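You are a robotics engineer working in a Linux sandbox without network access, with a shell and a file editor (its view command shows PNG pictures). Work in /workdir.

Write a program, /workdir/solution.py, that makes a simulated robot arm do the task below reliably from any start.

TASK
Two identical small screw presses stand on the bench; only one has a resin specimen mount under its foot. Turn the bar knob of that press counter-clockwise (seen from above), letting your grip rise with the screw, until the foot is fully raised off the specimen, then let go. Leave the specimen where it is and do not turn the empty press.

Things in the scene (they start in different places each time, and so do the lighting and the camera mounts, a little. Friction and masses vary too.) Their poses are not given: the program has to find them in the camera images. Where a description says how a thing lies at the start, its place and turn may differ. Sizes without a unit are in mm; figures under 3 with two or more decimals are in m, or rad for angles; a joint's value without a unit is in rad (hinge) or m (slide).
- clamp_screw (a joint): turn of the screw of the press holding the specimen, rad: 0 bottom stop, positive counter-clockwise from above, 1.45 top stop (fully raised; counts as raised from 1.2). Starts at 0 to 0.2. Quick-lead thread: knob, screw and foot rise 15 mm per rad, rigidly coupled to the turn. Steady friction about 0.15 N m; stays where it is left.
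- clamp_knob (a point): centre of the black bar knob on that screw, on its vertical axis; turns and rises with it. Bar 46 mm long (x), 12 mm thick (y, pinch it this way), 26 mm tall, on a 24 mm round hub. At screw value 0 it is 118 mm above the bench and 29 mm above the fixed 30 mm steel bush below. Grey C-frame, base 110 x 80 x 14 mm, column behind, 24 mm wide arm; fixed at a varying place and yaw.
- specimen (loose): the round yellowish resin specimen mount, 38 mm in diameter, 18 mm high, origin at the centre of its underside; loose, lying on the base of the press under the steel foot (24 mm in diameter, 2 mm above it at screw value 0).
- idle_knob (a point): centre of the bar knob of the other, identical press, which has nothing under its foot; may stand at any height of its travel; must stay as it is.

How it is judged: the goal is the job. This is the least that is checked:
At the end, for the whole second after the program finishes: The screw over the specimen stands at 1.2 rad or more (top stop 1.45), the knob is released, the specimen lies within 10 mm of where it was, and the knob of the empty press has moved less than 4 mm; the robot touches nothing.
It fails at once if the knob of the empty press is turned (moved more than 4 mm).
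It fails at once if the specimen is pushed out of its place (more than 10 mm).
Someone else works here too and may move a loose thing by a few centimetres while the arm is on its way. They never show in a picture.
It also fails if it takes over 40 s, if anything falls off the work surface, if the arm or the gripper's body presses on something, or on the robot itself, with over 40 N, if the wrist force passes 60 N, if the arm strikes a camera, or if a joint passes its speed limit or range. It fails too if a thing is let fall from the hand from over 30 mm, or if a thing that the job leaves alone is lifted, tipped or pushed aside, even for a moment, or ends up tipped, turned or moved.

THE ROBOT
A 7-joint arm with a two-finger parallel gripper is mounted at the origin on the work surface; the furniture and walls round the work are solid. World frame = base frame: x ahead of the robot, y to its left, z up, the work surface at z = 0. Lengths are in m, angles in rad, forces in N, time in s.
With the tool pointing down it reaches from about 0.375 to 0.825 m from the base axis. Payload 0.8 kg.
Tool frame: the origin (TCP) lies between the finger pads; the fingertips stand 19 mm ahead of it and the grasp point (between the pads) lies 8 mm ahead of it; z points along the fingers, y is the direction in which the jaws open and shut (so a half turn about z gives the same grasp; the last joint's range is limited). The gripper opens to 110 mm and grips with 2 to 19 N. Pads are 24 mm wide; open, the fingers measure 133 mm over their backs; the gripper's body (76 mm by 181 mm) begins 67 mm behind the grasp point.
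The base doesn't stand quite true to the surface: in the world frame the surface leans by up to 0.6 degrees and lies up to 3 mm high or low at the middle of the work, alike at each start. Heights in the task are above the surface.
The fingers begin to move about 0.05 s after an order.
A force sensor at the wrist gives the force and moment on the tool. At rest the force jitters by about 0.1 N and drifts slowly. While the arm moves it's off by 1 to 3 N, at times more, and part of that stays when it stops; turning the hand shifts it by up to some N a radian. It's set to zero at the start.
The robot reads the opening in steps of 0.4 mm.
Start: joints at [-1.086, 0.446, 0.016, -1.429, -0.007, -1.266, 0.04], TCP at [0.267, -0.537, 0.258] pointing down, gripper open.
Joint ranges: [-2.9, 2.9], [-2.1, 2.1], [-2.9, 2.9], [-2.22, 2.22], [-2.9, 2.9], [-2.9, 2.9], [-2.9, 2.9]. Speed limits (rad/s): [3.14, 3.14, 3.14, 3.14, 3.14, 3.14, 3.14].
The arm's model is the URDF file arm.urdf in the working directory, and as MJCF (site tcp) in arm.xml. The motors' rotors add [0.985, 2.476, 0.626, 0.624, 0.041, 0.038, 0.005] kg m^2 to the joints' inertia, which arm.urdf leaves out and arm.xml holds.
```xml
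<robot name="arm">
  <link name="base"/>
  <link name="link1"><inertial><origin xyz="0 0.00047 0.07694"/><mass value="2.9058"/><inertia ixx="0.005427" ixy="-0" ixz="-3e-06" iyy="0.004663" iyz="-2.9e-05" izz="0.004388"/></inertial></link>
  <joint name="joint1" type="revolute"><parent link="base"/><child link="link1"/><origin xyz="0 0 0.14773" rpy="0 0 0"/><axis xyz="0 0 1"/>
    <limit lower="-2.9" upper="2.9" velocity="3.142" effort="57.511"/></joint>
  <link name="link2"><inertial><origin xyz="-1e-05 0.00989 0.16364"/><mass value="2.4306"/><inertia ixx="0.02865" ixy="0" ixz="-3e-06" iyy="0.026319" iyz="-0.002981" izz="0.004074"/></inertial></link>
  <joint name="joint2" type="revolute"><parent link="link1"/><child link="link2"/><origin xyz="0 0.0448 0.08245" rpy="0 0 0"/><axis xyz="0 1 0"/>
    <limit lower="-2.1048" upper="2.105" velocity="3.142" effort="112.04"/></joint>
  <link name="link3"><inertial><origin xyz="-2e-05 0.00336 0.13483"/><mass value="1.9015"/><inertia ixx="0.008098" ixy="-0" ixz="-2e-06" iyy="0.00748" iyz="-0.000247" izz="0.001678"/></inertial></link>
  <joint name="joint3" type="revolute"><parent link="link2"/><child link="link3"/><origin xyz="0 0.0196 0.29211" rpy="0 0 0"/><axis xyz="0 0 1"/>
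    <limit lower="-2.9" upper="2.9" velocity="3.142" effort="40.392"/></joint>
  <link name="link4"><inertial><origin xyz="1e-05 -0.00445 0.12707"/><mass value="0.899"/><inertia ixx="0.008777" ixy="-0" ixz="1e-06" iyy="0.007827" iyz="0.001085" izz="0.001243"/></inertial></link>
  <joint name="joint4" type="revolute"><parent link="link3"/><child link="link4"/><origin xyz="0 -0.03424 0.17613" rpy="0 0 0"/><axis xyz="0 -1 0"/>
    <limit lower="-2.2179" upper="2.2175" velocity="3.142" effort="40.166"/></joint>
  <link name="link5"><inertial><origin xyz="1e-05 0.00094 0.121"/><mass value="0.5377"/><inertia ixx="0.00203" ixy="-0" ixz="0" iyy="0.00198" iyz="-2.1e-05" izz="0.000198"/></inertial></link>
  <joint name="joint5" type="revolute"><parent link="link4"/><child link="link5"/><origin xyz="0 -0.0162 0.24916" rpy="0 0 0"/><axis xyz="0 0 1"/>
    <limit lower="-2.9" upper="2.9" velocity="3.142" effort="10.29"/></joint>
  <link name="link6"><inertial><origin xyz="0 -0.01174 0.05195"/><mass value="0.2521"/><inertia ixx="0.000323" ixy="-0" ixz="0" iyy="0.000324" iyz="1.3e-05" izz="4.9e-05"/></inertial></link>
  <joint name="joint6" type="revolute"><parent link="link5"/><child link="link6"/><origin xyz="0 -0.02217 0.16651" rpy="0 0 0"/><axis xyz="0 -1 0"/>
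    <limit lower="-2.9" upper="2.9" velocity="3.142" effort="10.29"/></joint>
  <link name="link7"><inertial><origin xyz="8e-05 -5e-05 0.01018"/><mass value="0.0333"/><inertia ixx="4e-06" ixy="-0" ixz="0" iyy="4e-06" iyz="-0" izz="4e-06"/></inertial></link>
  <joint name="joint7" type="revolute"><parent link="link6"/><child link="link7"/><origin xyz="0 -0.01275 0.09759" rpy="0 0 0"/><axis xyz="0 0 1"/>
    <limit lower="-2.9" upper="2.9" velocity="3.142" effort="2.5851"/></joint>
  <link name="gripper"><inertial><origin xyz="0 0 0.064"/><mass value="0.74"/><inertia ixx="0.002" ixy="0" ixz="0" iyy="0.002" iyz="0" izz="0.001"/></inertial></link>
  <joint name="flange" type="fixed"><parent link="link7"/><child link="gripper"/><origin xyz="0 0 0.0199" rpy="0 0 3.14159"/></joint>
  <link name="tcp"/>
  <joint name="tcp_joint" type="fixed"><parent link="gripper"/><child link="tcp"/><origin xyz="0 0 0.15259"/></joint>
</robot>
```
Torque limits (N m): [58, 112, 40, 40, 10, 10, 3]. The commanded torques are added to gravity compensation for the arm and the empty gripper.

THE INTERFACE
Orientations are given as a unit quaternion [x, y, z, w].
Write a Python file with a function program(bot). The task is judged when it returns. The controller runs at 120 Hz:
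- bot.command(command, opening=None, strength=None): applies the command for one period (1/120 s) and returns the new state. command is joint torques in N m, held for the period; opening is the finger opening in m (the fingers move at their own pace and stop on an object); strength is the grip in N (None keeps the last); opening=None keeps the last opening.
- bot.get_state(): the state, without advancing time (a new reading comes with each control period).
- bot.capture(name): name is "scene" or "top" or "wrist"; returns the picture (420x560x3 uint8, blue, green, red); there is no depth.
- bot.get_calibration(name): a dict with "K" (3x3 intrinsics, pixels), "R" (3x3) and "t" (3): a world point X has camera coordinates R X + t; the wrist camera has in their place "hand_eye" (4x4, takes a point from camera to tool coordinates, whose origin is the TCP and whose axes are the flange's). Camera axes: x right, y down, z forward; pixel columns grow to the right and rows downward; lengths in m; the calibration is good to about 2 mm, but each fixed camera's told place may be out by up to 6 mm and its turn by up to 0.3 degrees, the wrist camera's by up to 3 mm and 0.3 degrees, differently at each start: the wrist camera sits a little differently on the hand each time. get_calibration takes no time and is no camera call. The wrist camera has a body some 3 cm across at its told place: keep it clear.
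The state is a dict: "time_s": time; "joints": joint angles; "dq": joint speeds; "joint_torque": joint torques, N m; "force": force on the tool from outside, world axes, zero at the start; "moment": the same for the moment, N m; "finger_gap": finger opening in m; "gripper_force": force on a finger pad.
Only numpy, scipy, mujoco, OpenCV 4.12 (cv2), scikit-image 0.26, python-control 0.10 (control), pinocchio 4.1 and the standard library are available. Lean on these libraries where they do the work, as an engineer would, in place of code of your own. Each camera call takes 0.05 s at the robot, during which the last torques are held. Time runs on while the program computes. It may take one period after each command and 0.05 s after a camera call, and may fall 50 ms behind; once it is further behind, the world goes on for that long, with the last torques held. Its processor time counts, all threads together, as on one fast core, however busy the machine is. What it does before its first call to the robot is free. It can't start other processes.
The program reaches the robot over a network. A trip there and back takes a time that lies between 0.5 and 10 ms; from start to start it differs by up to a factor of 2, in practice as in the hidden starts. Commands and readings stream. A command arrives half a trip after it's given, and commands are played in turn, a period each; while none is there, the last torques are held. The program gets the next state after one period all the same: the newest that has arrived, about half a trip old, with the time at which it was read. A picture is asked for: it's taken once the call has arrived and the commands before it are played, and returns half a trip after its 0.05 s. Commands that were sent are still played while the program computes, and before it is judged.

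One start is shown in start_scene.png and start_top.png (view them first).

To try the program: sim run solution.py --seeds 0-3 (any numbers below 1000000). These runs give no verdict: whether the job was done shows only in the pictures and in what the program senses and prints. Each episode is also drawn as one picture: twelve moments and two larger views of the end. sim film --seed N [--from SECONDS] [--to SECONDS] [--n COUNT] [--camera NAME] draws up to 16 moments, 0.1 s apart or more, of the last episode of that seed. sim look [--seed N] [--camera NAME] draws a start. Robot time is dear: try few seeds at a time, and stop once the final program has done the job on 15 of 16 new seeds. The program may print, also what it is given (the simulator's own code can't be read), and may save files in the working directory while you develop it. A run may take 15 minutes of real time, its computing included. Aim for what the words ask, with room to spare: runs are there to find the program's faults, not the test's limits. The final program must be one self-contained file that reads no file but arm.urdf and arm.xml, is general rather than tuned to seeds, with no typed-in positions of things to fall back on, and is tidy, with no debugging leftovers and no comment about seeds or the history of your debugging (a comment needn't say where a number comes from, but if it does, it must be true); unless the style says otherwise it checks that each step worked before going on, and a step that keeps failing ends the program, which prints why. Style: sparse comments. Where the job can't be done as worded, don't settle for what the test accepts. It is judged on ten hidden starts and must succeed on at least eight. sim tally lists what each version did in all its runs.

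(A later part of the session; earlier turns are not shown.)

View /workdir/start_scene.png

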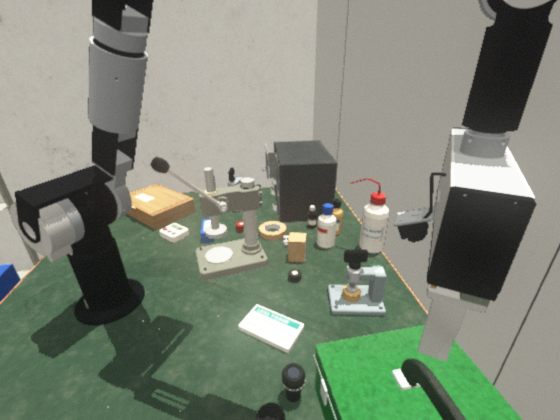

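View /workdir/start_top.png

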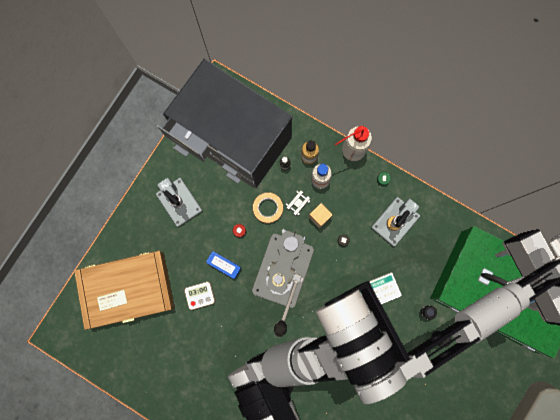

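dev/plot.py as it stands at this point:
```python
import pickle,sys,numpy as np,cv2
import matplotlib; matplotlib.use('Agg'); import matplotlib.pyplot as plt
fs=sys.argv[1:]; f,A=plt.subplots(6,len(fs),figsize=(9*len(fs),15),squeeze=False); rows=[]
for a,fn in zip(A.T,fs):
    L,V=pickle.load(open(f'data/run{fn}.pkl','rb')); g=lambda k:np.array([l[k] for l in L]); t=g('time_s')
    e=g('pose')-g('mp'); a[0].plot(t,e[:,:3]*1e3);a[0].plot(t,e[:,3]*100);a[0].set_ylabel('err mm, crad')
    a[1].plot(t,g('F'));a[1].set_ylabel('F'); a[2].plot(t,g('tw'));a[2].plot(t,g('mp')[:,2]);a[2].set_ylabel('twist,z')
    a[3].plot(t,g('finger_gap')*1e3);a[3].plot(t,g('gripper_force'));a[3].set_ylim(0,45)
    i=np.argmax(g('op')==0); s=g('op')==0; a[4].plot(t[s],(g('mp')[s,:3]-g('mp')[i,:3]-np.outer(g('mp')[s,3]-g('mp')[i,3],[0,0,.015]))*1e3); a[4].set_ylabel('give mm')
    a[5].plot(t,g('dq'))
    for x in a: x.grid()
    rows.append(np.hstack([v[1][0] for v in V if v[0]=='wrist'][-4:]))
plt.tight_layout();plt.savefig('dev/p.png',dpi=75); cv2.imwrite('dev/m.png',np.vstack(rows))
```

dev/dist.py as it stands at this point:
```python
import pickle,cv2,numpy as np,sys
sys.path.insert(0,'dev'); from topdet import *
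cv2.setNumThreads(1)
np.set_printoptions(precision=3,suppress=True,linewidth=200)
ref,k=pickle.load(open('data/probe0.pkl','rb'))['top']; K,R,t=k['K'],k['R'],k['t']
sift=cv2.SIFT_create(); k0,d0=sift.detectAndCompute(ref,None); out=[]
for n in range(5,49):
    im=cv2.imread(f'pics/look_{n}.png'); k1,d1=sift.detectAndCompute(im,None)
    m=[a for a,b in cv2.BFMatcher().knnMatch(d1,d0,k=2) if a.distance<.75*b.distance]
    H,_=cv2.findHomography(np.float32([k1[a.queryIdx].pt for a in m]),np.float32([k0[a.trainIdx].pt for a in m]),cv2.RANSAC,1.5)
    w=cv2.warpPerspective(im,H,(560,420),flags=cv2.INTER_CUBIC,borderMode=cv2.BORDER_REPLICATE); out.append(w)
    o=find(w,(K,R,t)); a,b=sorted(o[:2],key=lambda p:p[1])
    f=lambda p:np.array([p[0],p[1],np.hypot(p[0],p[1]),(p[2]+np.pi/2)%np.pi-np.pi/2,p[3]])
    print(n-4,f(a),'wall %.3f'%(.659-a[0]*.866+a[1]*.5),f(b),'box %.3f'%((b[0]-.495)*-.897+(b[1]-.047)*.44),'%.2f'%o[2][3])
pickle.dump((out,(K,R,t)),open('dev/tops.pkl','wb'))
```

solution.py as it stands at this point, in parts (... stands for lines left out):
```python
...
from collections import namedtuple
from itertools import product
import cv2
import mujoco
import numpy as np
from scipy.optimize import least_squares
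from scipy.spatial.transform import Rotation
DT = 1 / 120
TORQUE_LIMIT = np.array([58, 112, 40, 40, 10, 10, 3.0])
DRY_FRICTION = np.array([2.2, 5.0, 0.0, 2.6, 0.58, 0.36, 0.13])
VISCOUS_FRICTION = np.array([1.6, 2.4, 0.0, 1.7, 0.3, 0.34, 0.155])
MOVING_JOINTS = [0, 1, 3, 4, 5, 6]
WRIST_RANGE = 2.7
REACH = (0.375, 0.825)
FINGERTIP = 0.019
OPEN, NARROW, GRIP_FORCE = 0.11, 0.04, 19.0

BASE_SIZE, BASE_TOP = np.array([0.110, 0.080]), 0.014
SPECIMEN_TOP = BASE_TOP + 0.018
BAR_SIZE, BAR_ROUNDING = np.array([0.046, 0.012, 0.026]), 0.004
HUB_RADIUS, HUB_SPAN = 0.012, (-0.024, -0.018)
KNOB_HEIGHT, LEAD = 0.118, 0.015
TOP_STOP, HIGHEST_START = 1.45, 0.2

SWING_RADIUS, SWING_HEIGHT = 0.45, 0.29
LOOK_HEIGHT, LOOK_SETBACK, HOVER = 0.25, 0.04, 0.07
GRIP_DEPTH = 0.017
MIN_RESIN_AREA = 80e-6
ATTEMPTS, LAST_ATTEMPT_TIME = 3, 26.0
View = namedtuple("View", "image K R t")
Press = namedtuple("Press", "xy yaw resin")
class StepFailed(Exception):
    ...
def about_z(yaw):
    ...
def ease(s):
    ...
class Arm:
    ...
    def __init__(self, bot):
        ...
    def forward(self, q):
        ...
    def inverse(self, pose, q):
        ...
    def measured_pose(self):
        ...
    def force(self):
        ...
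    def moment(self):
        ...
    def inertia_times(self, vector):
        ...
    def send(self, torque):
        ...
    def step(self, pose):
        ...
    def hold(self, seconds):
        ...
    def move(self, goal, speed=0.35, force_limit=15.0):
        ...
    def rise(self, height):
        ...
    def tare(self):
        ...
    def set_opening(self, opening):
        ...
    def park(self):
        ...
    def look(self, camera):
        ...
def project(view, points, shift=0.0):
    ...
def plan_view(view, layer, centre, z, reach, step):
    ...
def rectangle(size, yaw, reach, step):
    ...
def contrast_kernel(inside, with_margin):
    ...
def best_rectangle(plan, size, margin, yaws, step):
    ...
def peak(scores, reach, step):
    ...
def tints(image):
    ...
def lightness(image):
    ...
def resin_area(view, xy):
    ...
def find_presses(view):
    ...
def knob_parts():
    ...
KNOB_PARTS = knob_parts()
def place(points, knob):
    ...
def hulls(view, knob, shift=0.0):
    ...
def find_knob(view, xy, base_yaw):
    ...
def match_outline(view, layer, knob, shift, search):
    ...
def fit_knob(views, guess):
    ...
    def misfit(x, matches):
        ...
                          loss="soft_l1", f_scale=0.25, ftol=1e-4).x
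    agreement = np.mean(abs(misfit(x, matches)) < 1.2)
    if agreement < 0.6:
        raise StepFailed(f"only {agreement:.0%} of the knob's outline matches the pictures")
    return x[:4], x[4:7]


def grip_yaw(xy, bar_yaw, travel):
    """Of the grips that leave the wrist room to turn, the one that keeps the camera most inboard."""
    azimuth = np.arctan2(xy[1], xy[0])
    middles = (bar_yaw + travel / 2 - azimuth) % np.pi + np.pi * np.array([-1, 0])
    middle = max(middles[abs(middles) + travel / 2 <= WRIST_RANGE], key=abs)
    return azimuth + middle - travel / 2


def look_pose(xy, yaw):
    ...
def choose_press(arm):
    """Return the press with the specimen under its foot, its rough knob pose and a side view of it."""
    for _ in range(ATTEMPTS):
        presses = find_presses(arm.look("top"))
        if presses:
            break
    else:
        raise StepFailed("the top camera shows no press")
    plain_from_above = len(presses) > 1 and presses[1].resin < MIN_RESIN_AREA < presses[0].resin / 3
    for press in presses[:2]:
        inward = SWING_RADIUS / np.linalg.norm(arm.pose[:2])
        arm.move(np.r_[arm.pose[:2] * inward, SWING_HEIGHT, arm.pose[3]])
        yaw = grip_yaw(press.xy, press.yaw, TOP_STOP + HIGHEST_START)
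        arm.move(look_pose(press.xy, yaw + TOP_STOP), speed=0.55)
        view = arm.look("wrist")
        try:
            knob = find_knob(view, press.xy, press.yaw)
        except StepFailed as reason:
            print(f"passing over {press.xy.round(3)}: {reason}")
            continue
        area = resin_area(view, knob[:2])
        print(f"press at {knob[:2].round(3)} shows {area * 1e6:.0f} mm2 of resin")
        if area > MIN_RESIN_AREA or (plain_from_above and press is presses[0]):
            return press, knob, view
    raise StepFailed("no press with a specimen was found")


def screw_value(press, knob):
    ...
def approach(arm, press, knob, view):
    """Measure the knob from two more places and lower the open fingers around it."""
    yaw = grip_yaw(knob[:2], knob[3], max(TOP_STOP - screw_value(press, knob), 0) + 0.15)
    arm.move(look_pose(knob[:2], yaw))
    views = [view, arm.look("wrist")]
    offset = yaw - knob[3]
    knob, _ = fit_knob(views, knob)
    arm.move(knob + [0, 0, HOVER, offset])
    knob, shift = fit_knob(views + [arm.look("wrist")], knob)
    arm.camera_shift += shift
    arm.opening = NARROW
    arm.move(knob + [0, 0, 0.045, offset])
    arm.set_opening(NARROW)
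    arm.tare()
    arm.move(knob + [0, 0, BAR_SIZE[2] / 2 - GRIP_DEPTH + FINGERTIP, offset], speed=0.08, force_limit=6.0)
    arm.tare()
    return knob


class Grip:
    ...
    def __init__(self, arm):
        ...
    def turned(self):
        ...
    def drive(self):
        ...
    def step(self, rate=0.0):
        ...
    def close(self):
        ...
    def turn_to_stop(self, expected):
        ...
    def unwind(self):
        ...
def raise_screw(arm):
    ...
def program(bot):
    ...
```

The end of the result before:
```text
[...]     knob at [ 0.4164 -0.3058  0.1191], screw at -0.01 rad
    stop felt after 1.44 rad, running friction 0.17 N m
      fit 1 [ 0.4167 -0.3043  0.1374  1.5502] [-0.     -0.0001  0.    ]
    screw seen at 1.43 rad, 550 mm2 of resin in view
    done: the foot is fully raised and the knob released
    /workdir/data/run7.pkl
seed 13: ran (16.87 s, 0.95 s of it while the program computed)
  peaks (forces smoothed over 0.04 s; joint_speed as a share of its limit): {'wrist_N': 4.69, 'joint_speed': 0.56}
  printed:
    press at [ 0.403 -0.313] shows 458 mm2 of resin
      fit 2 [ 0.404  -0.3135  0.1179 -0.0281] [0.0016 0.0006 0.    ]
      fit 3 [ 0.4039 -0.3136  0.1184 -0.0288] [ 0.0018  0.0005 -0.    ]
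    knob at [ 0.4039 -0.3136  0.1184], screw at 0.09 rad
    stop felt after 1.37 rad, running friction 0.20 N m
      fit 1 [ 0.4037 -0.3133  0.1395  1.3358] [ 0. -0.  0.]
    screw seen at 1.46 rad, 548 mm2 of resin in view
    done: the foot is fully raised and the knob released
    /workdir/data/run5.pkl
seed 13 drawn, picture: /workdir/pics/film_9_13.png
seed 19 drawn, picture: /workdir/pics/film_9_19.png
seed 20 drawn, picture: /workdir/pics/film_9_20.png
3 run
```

```bash
cd /workdir; python dev/plot.py 6 7 5
```

View /workdir/dev/p.png

View /workdir/dev/m.png

View /workdir/pics/film_9_19.png

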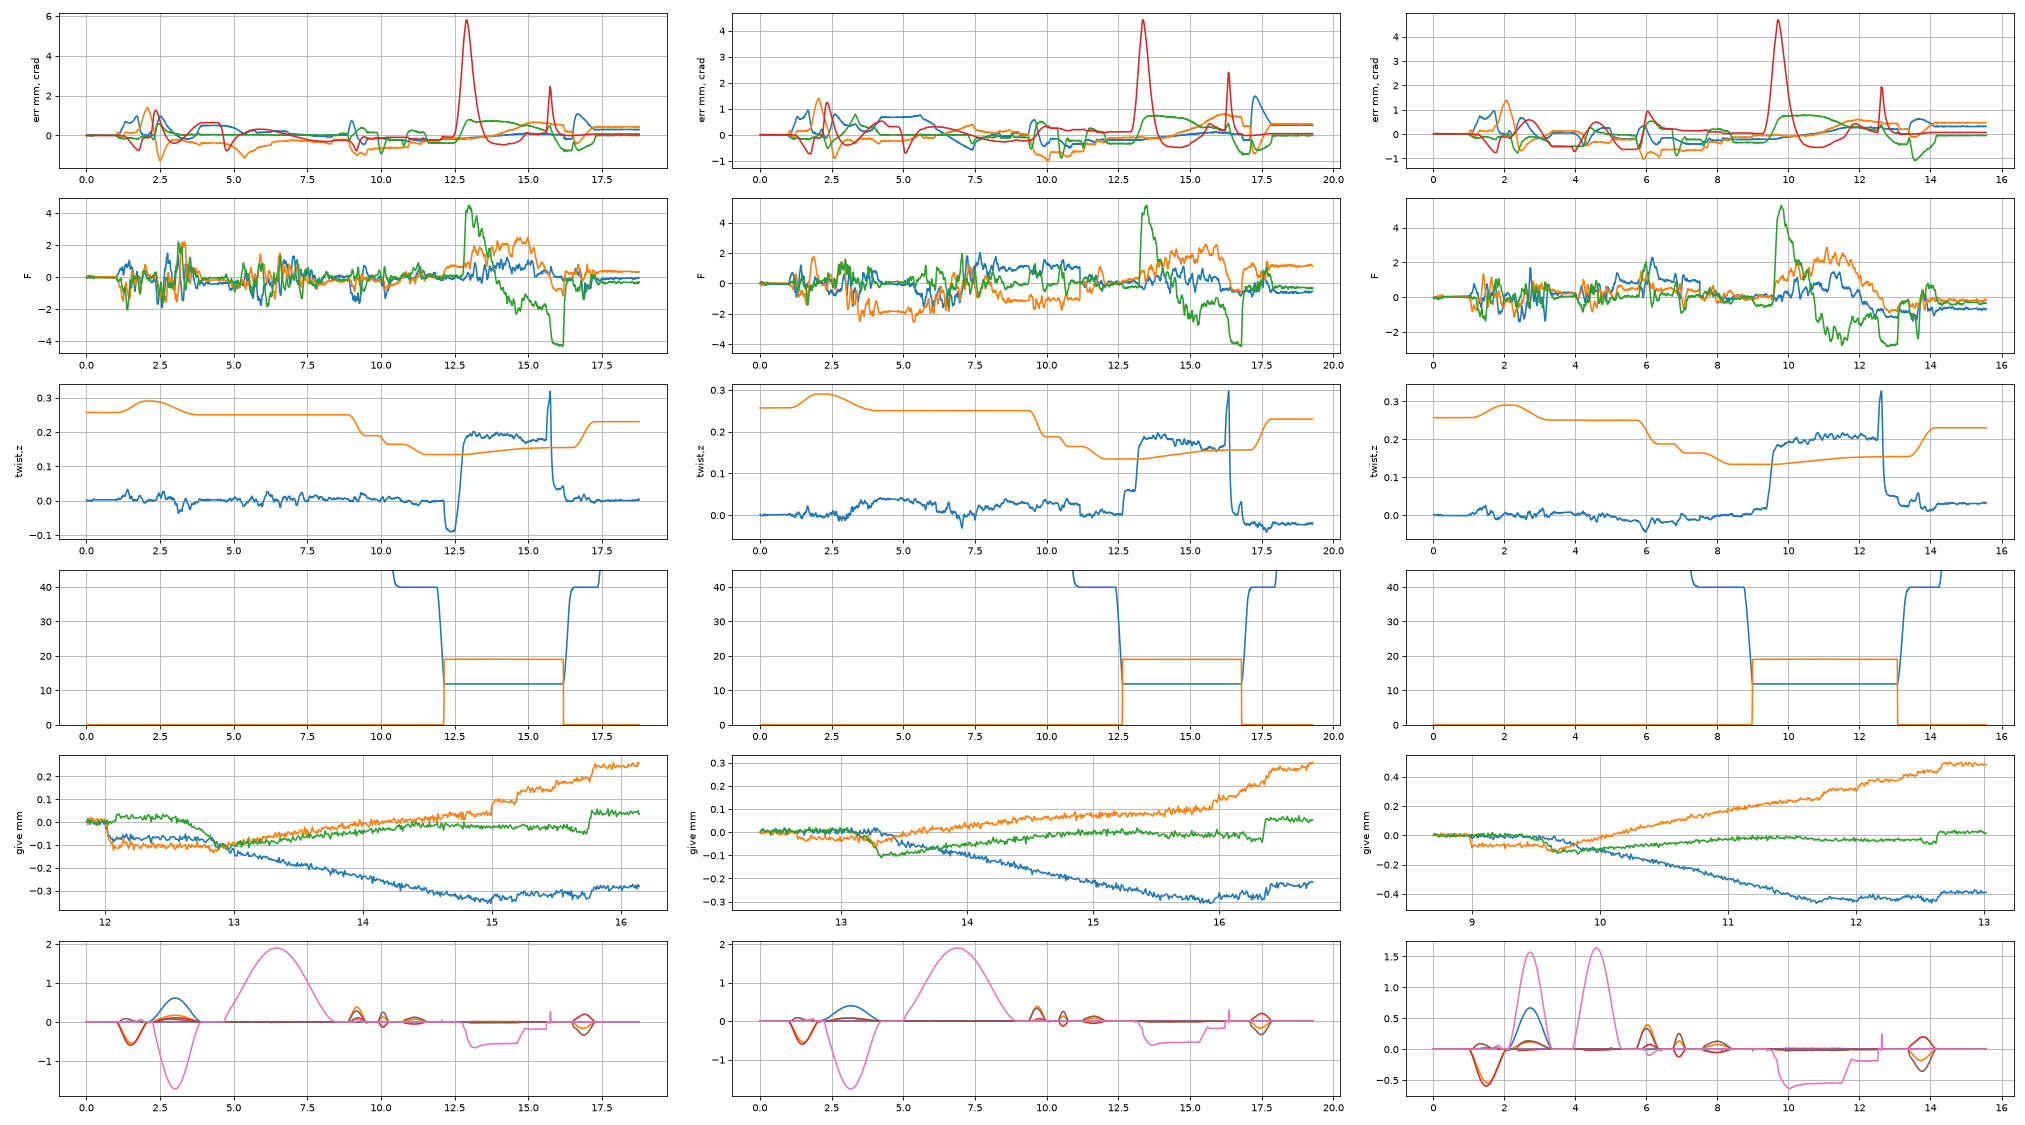

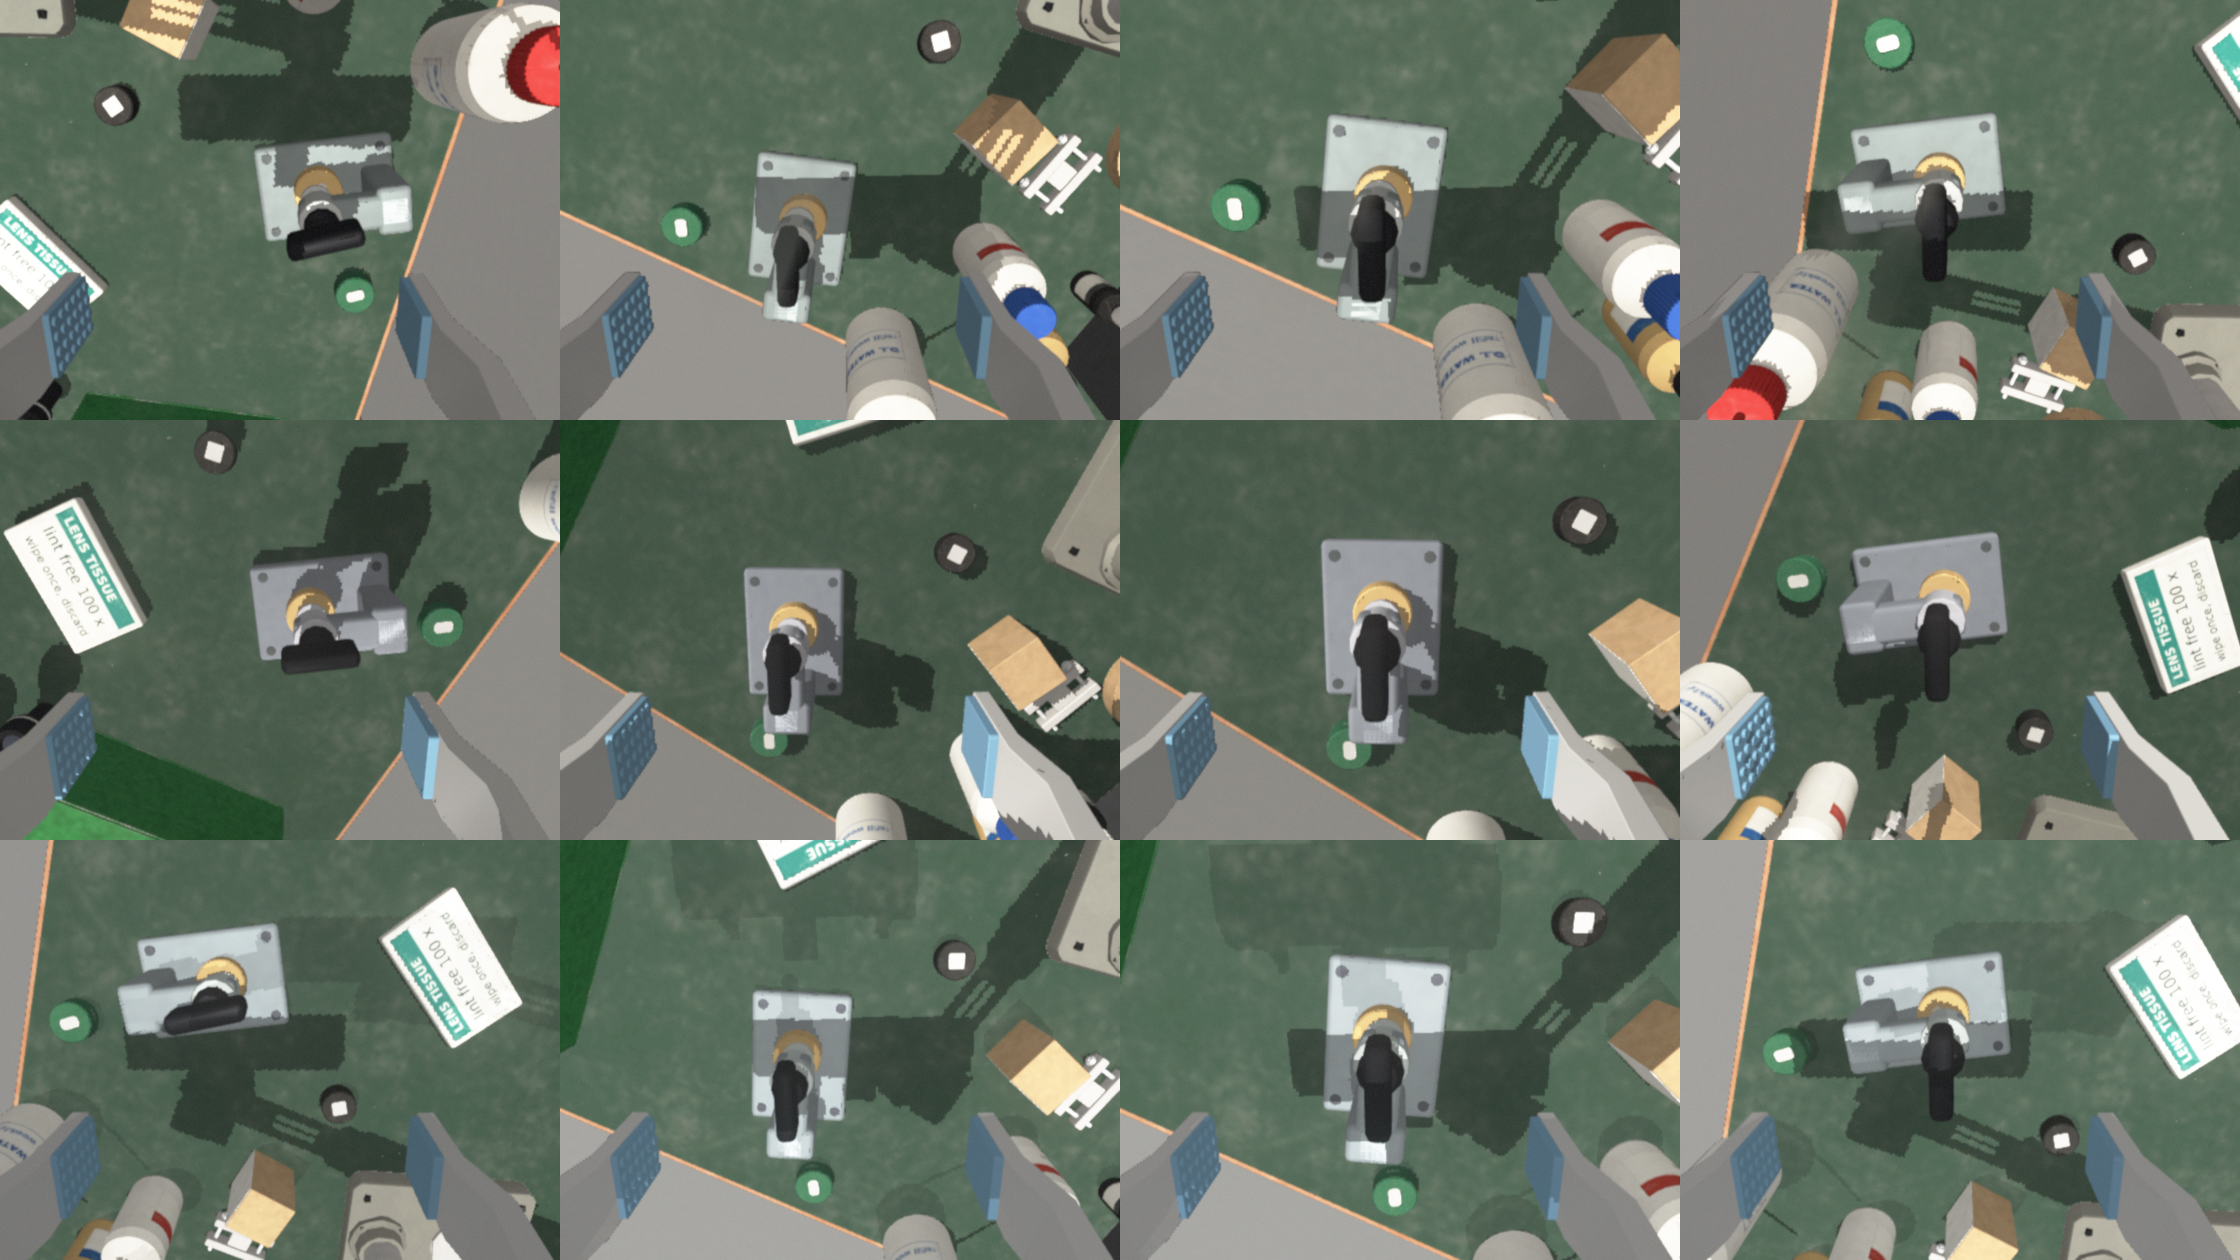

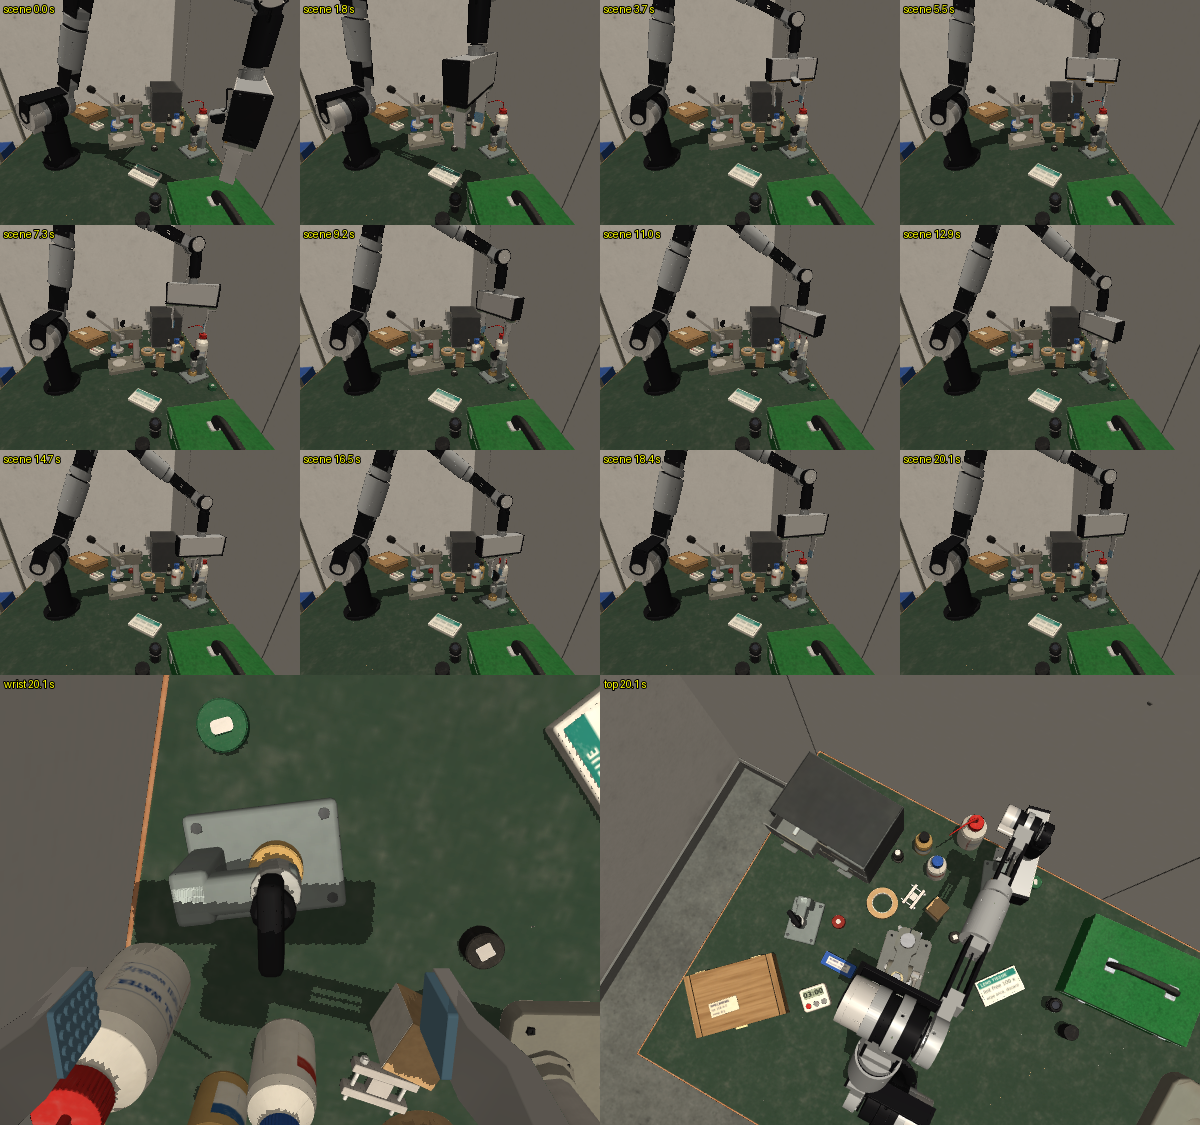

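```bash
cd /workdir; python - <<'E'
import pickle,numpy as np,cv2
d0=pickle.load(open('data/probe0.pkl','rb'))
def bp(n,u):
    k=d0[n][1];C=-k['R'].T@k['t'];r=k['R'].T@np.linalg.solve(k['K'],np.r_[(np.array(u)-1)/3,1]);return C[:2],r[:2]/np.linalg.norm(r[:2])
for a,b in(((1495,1155),(1430,608)),((1675,765),(1675,518))):
    (c1,r1),(c2,r2)=bp('scene',a),bp('top',b);s=np.linalg.solve(np.c_[r1,-r2],c2-c1);p=c1+r1*s[0];print(p,p@[.866,-.5])
s=open('solution.py').read()
def rep(a,b):
    global s
    assert s.count(a)==1,a
    s=s.replace(a,b)
rep('''def grip_yaw(xy, bar_yaw, travel):
    """Of the grips that leave the wrist room to turn, the one that keeps the camera most inboard."""
    azimuth = np.arctan2(xy[1], xy[0])
    middles = (bar_yaw + travel''','''def grip_yaw(xy, base_yaw, screw):
    """Of the grips that leave the wrist room to turn, the one that keeps the camera most inboard."""
    azimuth = np.arctan2(xy[1], xy[0])
    travel = max(TOP_STOP - screw, 0) + 0.1
    middles = (base_yaw + screw + travel''')
rep("grip_yaw(press.xy, press.yaw, TOP_STOP + HIGHEST_START)","grip_yaw(press.xy, press.yaw, TYPICAL_START)")
rep("look_pose(press.xy, yaw + TOP_STOP)","look_pose(press.xy, yaw + TOP_STOP - TYPICAL_START)")
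rep("TOP_STOP, HIGHEST_START = 1.45, 0.2","TOP_STOP, TYPICAL_START = 1.45, 0.1")
rep("grip_yaw(knob[:2], knob[3], max(TOP_STOP - screw_value(press, knob), 0) + 0.15)","grip_yaw(knob[:2], press.yaw, screw_value(press, knob))")
open('solution.py','w').write(s)
E
cat solution.py dev/wrap.py > dev/logged.py; sim run dev/logged.py --seeds 42,28,18
```

```text
[ 0.45662001 -0.58829778] 0.6895818167542338
[ 0.45440083 -0.58815415] 0.6875881918389639
seed 42: ran (18.57 s, 1.07 s of it while the program computed)
  peaks (forces smoothed over 0.04 s; joint_speed as a share of its limit): {'wrist_N': 4.99, 'joint_speed': 0.56}
  printed:
    press at [0.491 0.247] shows 465 mm2 of resin
      fit 2 [0.4919 0.2474 0.1184 0.8005] [-0.0011  0.0001  0.    ]
      fit 3 [0.4918 0.2474 0.1184 0.8032] [-0.001   0.0001  0.    ]
    knob at [0.4918 0.2474 0.1184], screw at 0.16 rad
    stop felt after 1.29 rad, running friction 0.18 N m
      fit 1 [0.492  0.2467 0.1362 2.0864] [-0.     -0.0001  0.    ]
    screw seen at 1.44 rad, 464 mm2 of resin in view
    done: the foot is fully raised and the knob released
    /workdir/data/run10.pkl
seed 28: ran (19.03 s, 1.08 s of it while the program computed)
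  peaks (forces smoothed over 0.04 s; joint_speed as a share of its limit): {'wrist_N': 4.87, 'joint_speed': 0.57}
  printed:
    press at [0.498 0.261] shows 258 mm2 of resin
      fit 2 [0.4973 0.2586 0.1134 2.5905] [-0.0012 -0.0012  0.    ]
      fit 3 [0.4969 0.2586 0.1155 2.5904] [-0.0011 -0.0018 -0.0001]
    knob at [0.4969 0.2586 0.1155], screw at 0.00 rad
    stop felt after 1.44 rad, running friction 0.18 N m
      fit 1 [0.4958 0.2578 0.133  4.0271] [-0.     -0.0001  0.    ]
    screw seen at 1.44 rad, 425 mm2 of resin in view
    done: the foot is fully raised and the knob released
    /workdir/data/run9.pkl
seed 18: ran (17.12 s, 1.08 s of it while the program computed)
  peaks (forces smoothed over 0.04 s; joint_speed as a share of its limit): {'wrist_N': 5.03, 'joint_speed': 0.58}
  printed:
    press at [ 0.47  -0.263] shows 551 mm2 of resin
      fit 2 [ 0.4704 -0.2603  0.1219  2.9905] [ 0.0006  0.002  -0.    ]
      fit 3 [ 0.4703 -0.2602  0.1224  2.9912] [0.0006 0.0018 0.    ]
    knob at [ 0.4703 -0.2602  0.1224], screw at 0.17 rad
    stop felt after 1.28 rad, running friction 0.17 N m
      fit 1 [ 0.4695 -0.2612  0.1381  4.2618] [-0.     -0.0001  0.    ]
    screw seen at 1.44 rad, 484 mm2 of resin in view
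    done: the foot is fully raised and the knob released
    /workdir/data/run8.pkl
seed 18 drawn, picture: /workdir/pics/film_12_18.png
seed 28 drawn, picture: /workdir/pics/film_12_28.png
seed 42 drawn, picture: /workdir/pics/film_12_42.png
3 run
```

```bash
cd /workdir; python dev/plot.py 10 9; sim film --seed 42 --from 10 --to 15 --n 4 --camera scene
```

View /workdir/dev/m.png

View /workdir/dev/p.png

```text
picture: /workdir/pics/part_0_42.png
```

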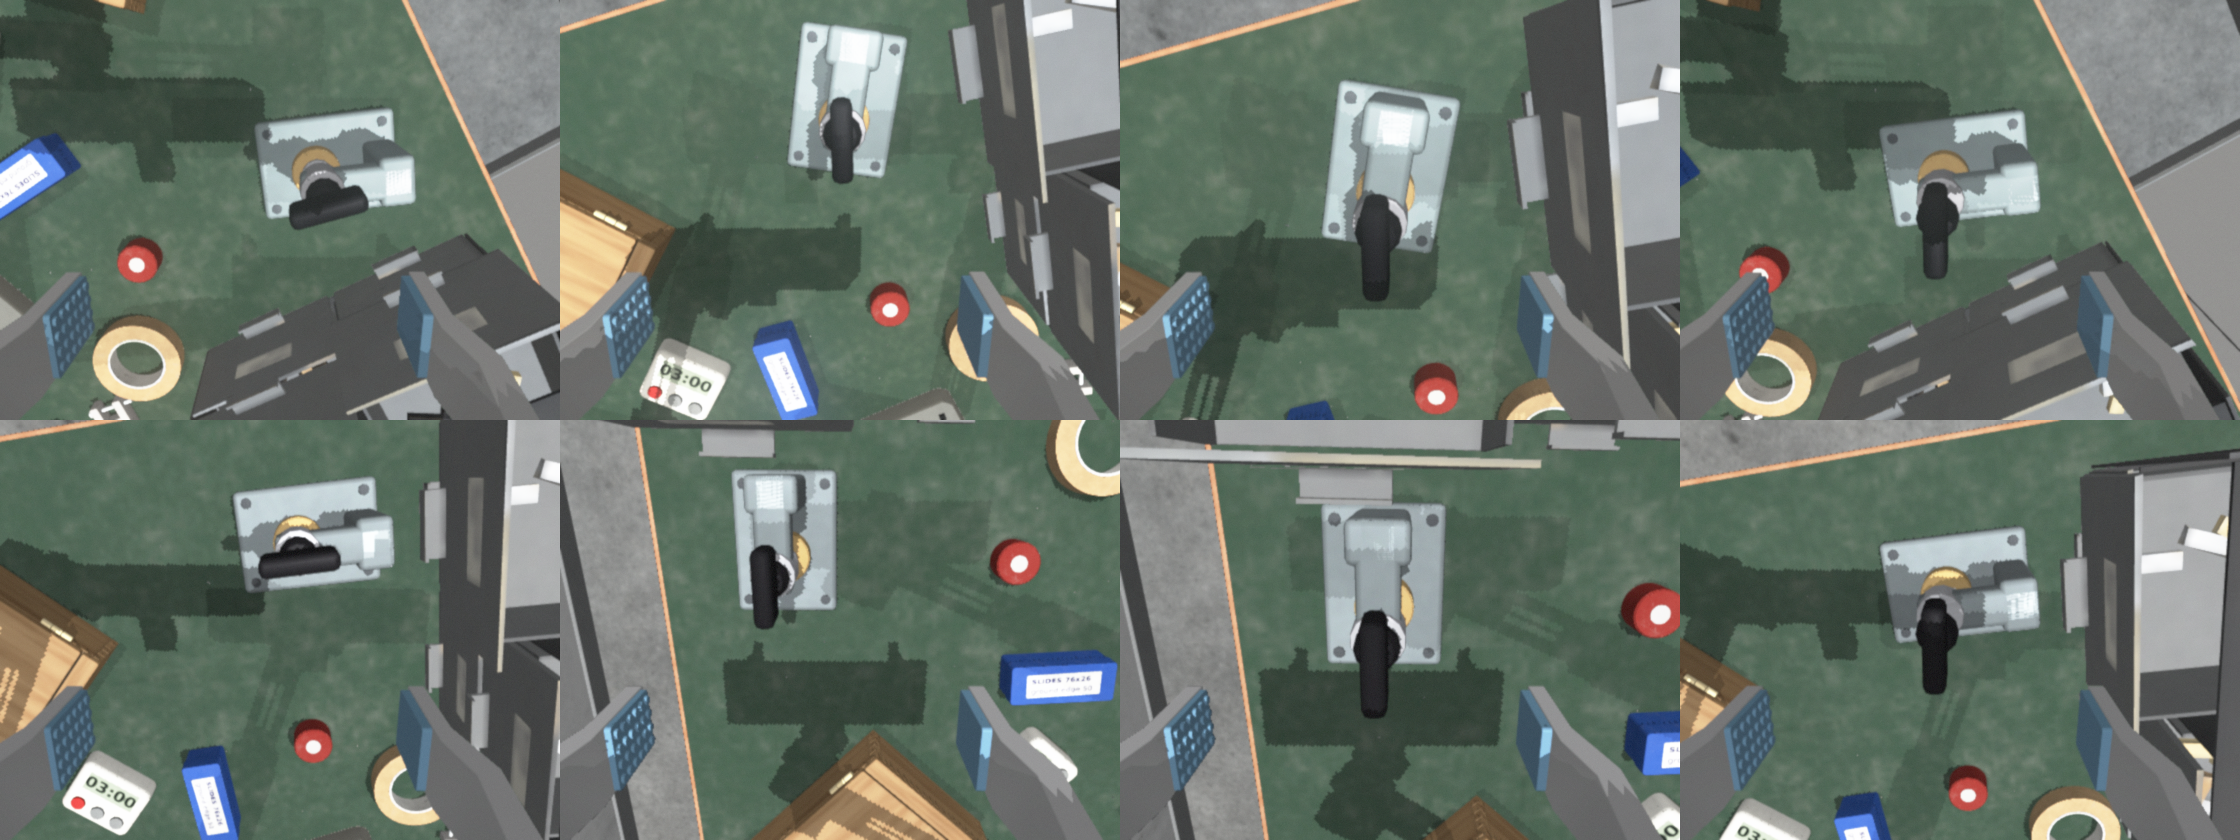

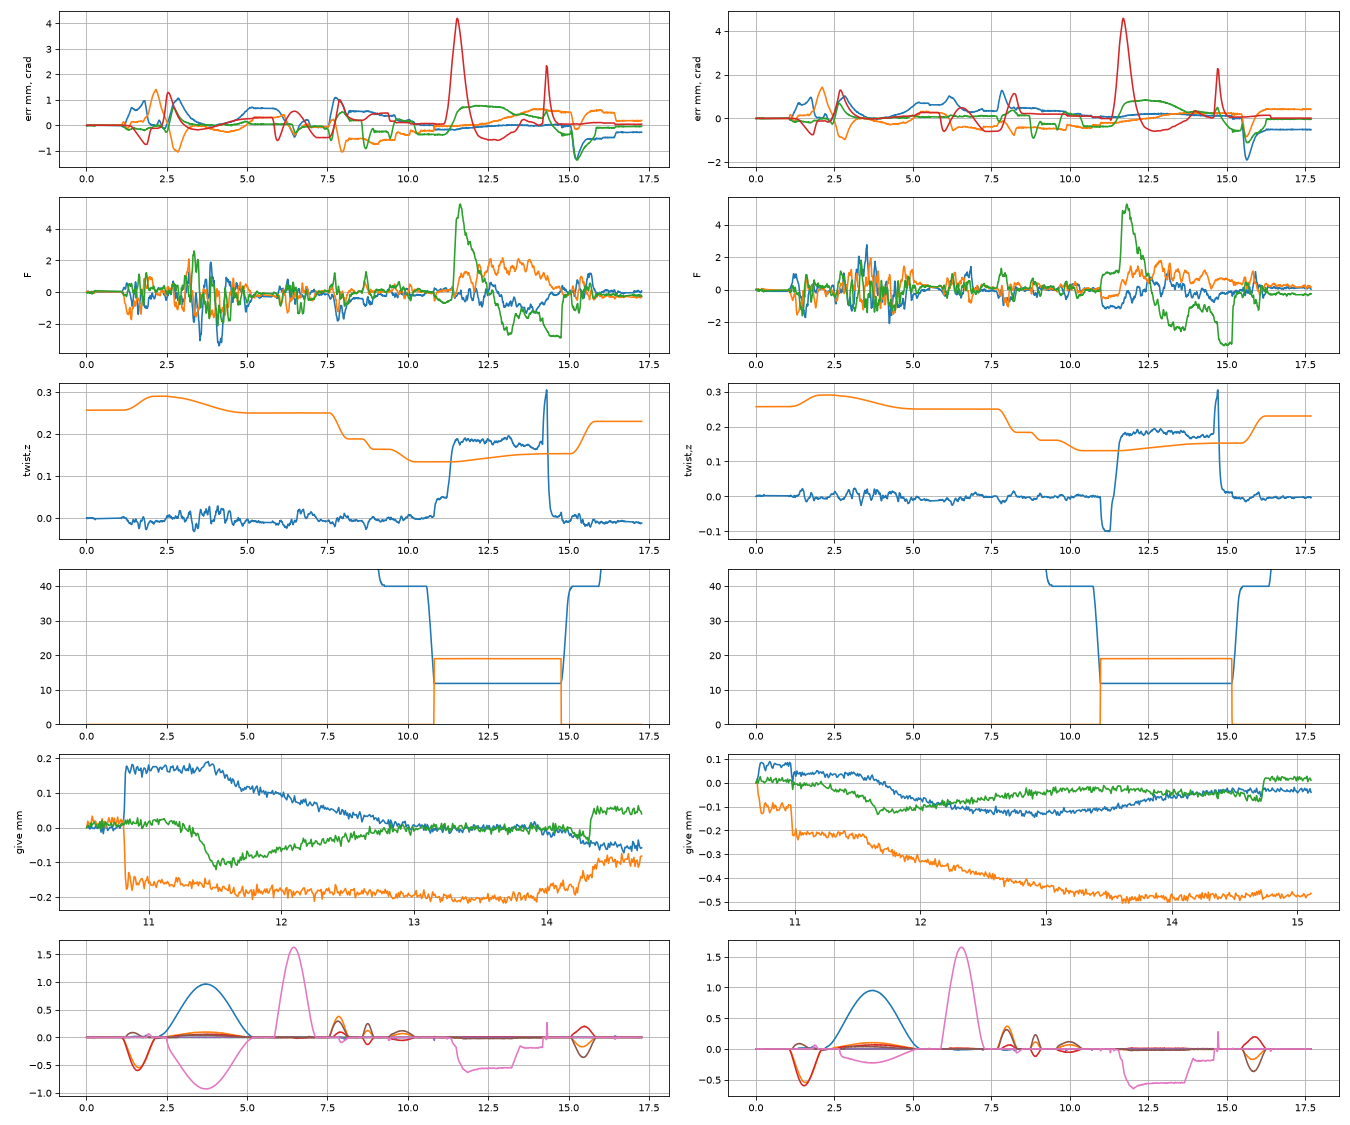

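```bash
cd /workdir; python - <<'E'
import pickle,numpy as np,cv2
np.set_printoptions(precision=4,suppress=True)
def tri(run,obs):
    L,V=pickle.load(open(f'data/run{run}.pkl','rb'));V=[v[1] for v in V if v[0]=='wrist'];A=[]
    for i,u in obs:
        _,K,R,t=V[i];P=K@np.c_[R,t];A+=[u[0]*P[2]-P[0],u[1]*P[2]-P[1]]
    X=np.linalg.svd(np.array(A))[2][-1];X=X[:3]/X[3]
    print(X,[ (lambda p:p[:2]/p[2]-u)(V[i][1]@(V[i][2]@X+V[i][3])).round(1) for i,u in obs]);return X,L
X,L=tri(9,[(0,(501,249)),(2,(420,44)),(3,(456,313))])
X2,L2=tri(10,[(1,(484,200)),(2,(508,367))])
n=np.array([.897,-.44])
for LL in(L,L2):
    mp=np.array([l['mp'] for l in LL]);gap=np.array([l['finger_gap'] for l in LL]);y=mp[:,3];s=mp[:,1]>.15
    ex=abs(np.c_[np.cos(y),np.sin(y)]@n);ey=abs(np.c_[-np.sin(y),np.cos(y)]@n);d=(X[:2]-mp[:,:2])@n
    hb=d-ex*.038-ey*.0905; vb=mp[:,2]+.059-X[2]; hf=d-ex*.012-ey*(gap/2+.0115); vf=mp[:,2]-.019-X[2]
    print('body',np.maximum(hb,vb)[s].min(),'fingers',np.maximum(hf,vf)[s].min(),'axis dist',d[s].min())
E
```

```text
[0.5464 0.1687 0.1683] [array([-3.7, -5.9]), array([-6.5, -9.9]), array([-1.7, 10.9])]
[0.5428 0.1735 0.1845] [array([ 0.7, -0.1]), array([-1. ,  0.2])]
body 0.02650916862449812 fingers 0.042731034374821564 axis dist 0.044448880573673764
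body 0.02448322144052087 fingers 0.01744950205977064 axis dist 0.049169741377595076
```

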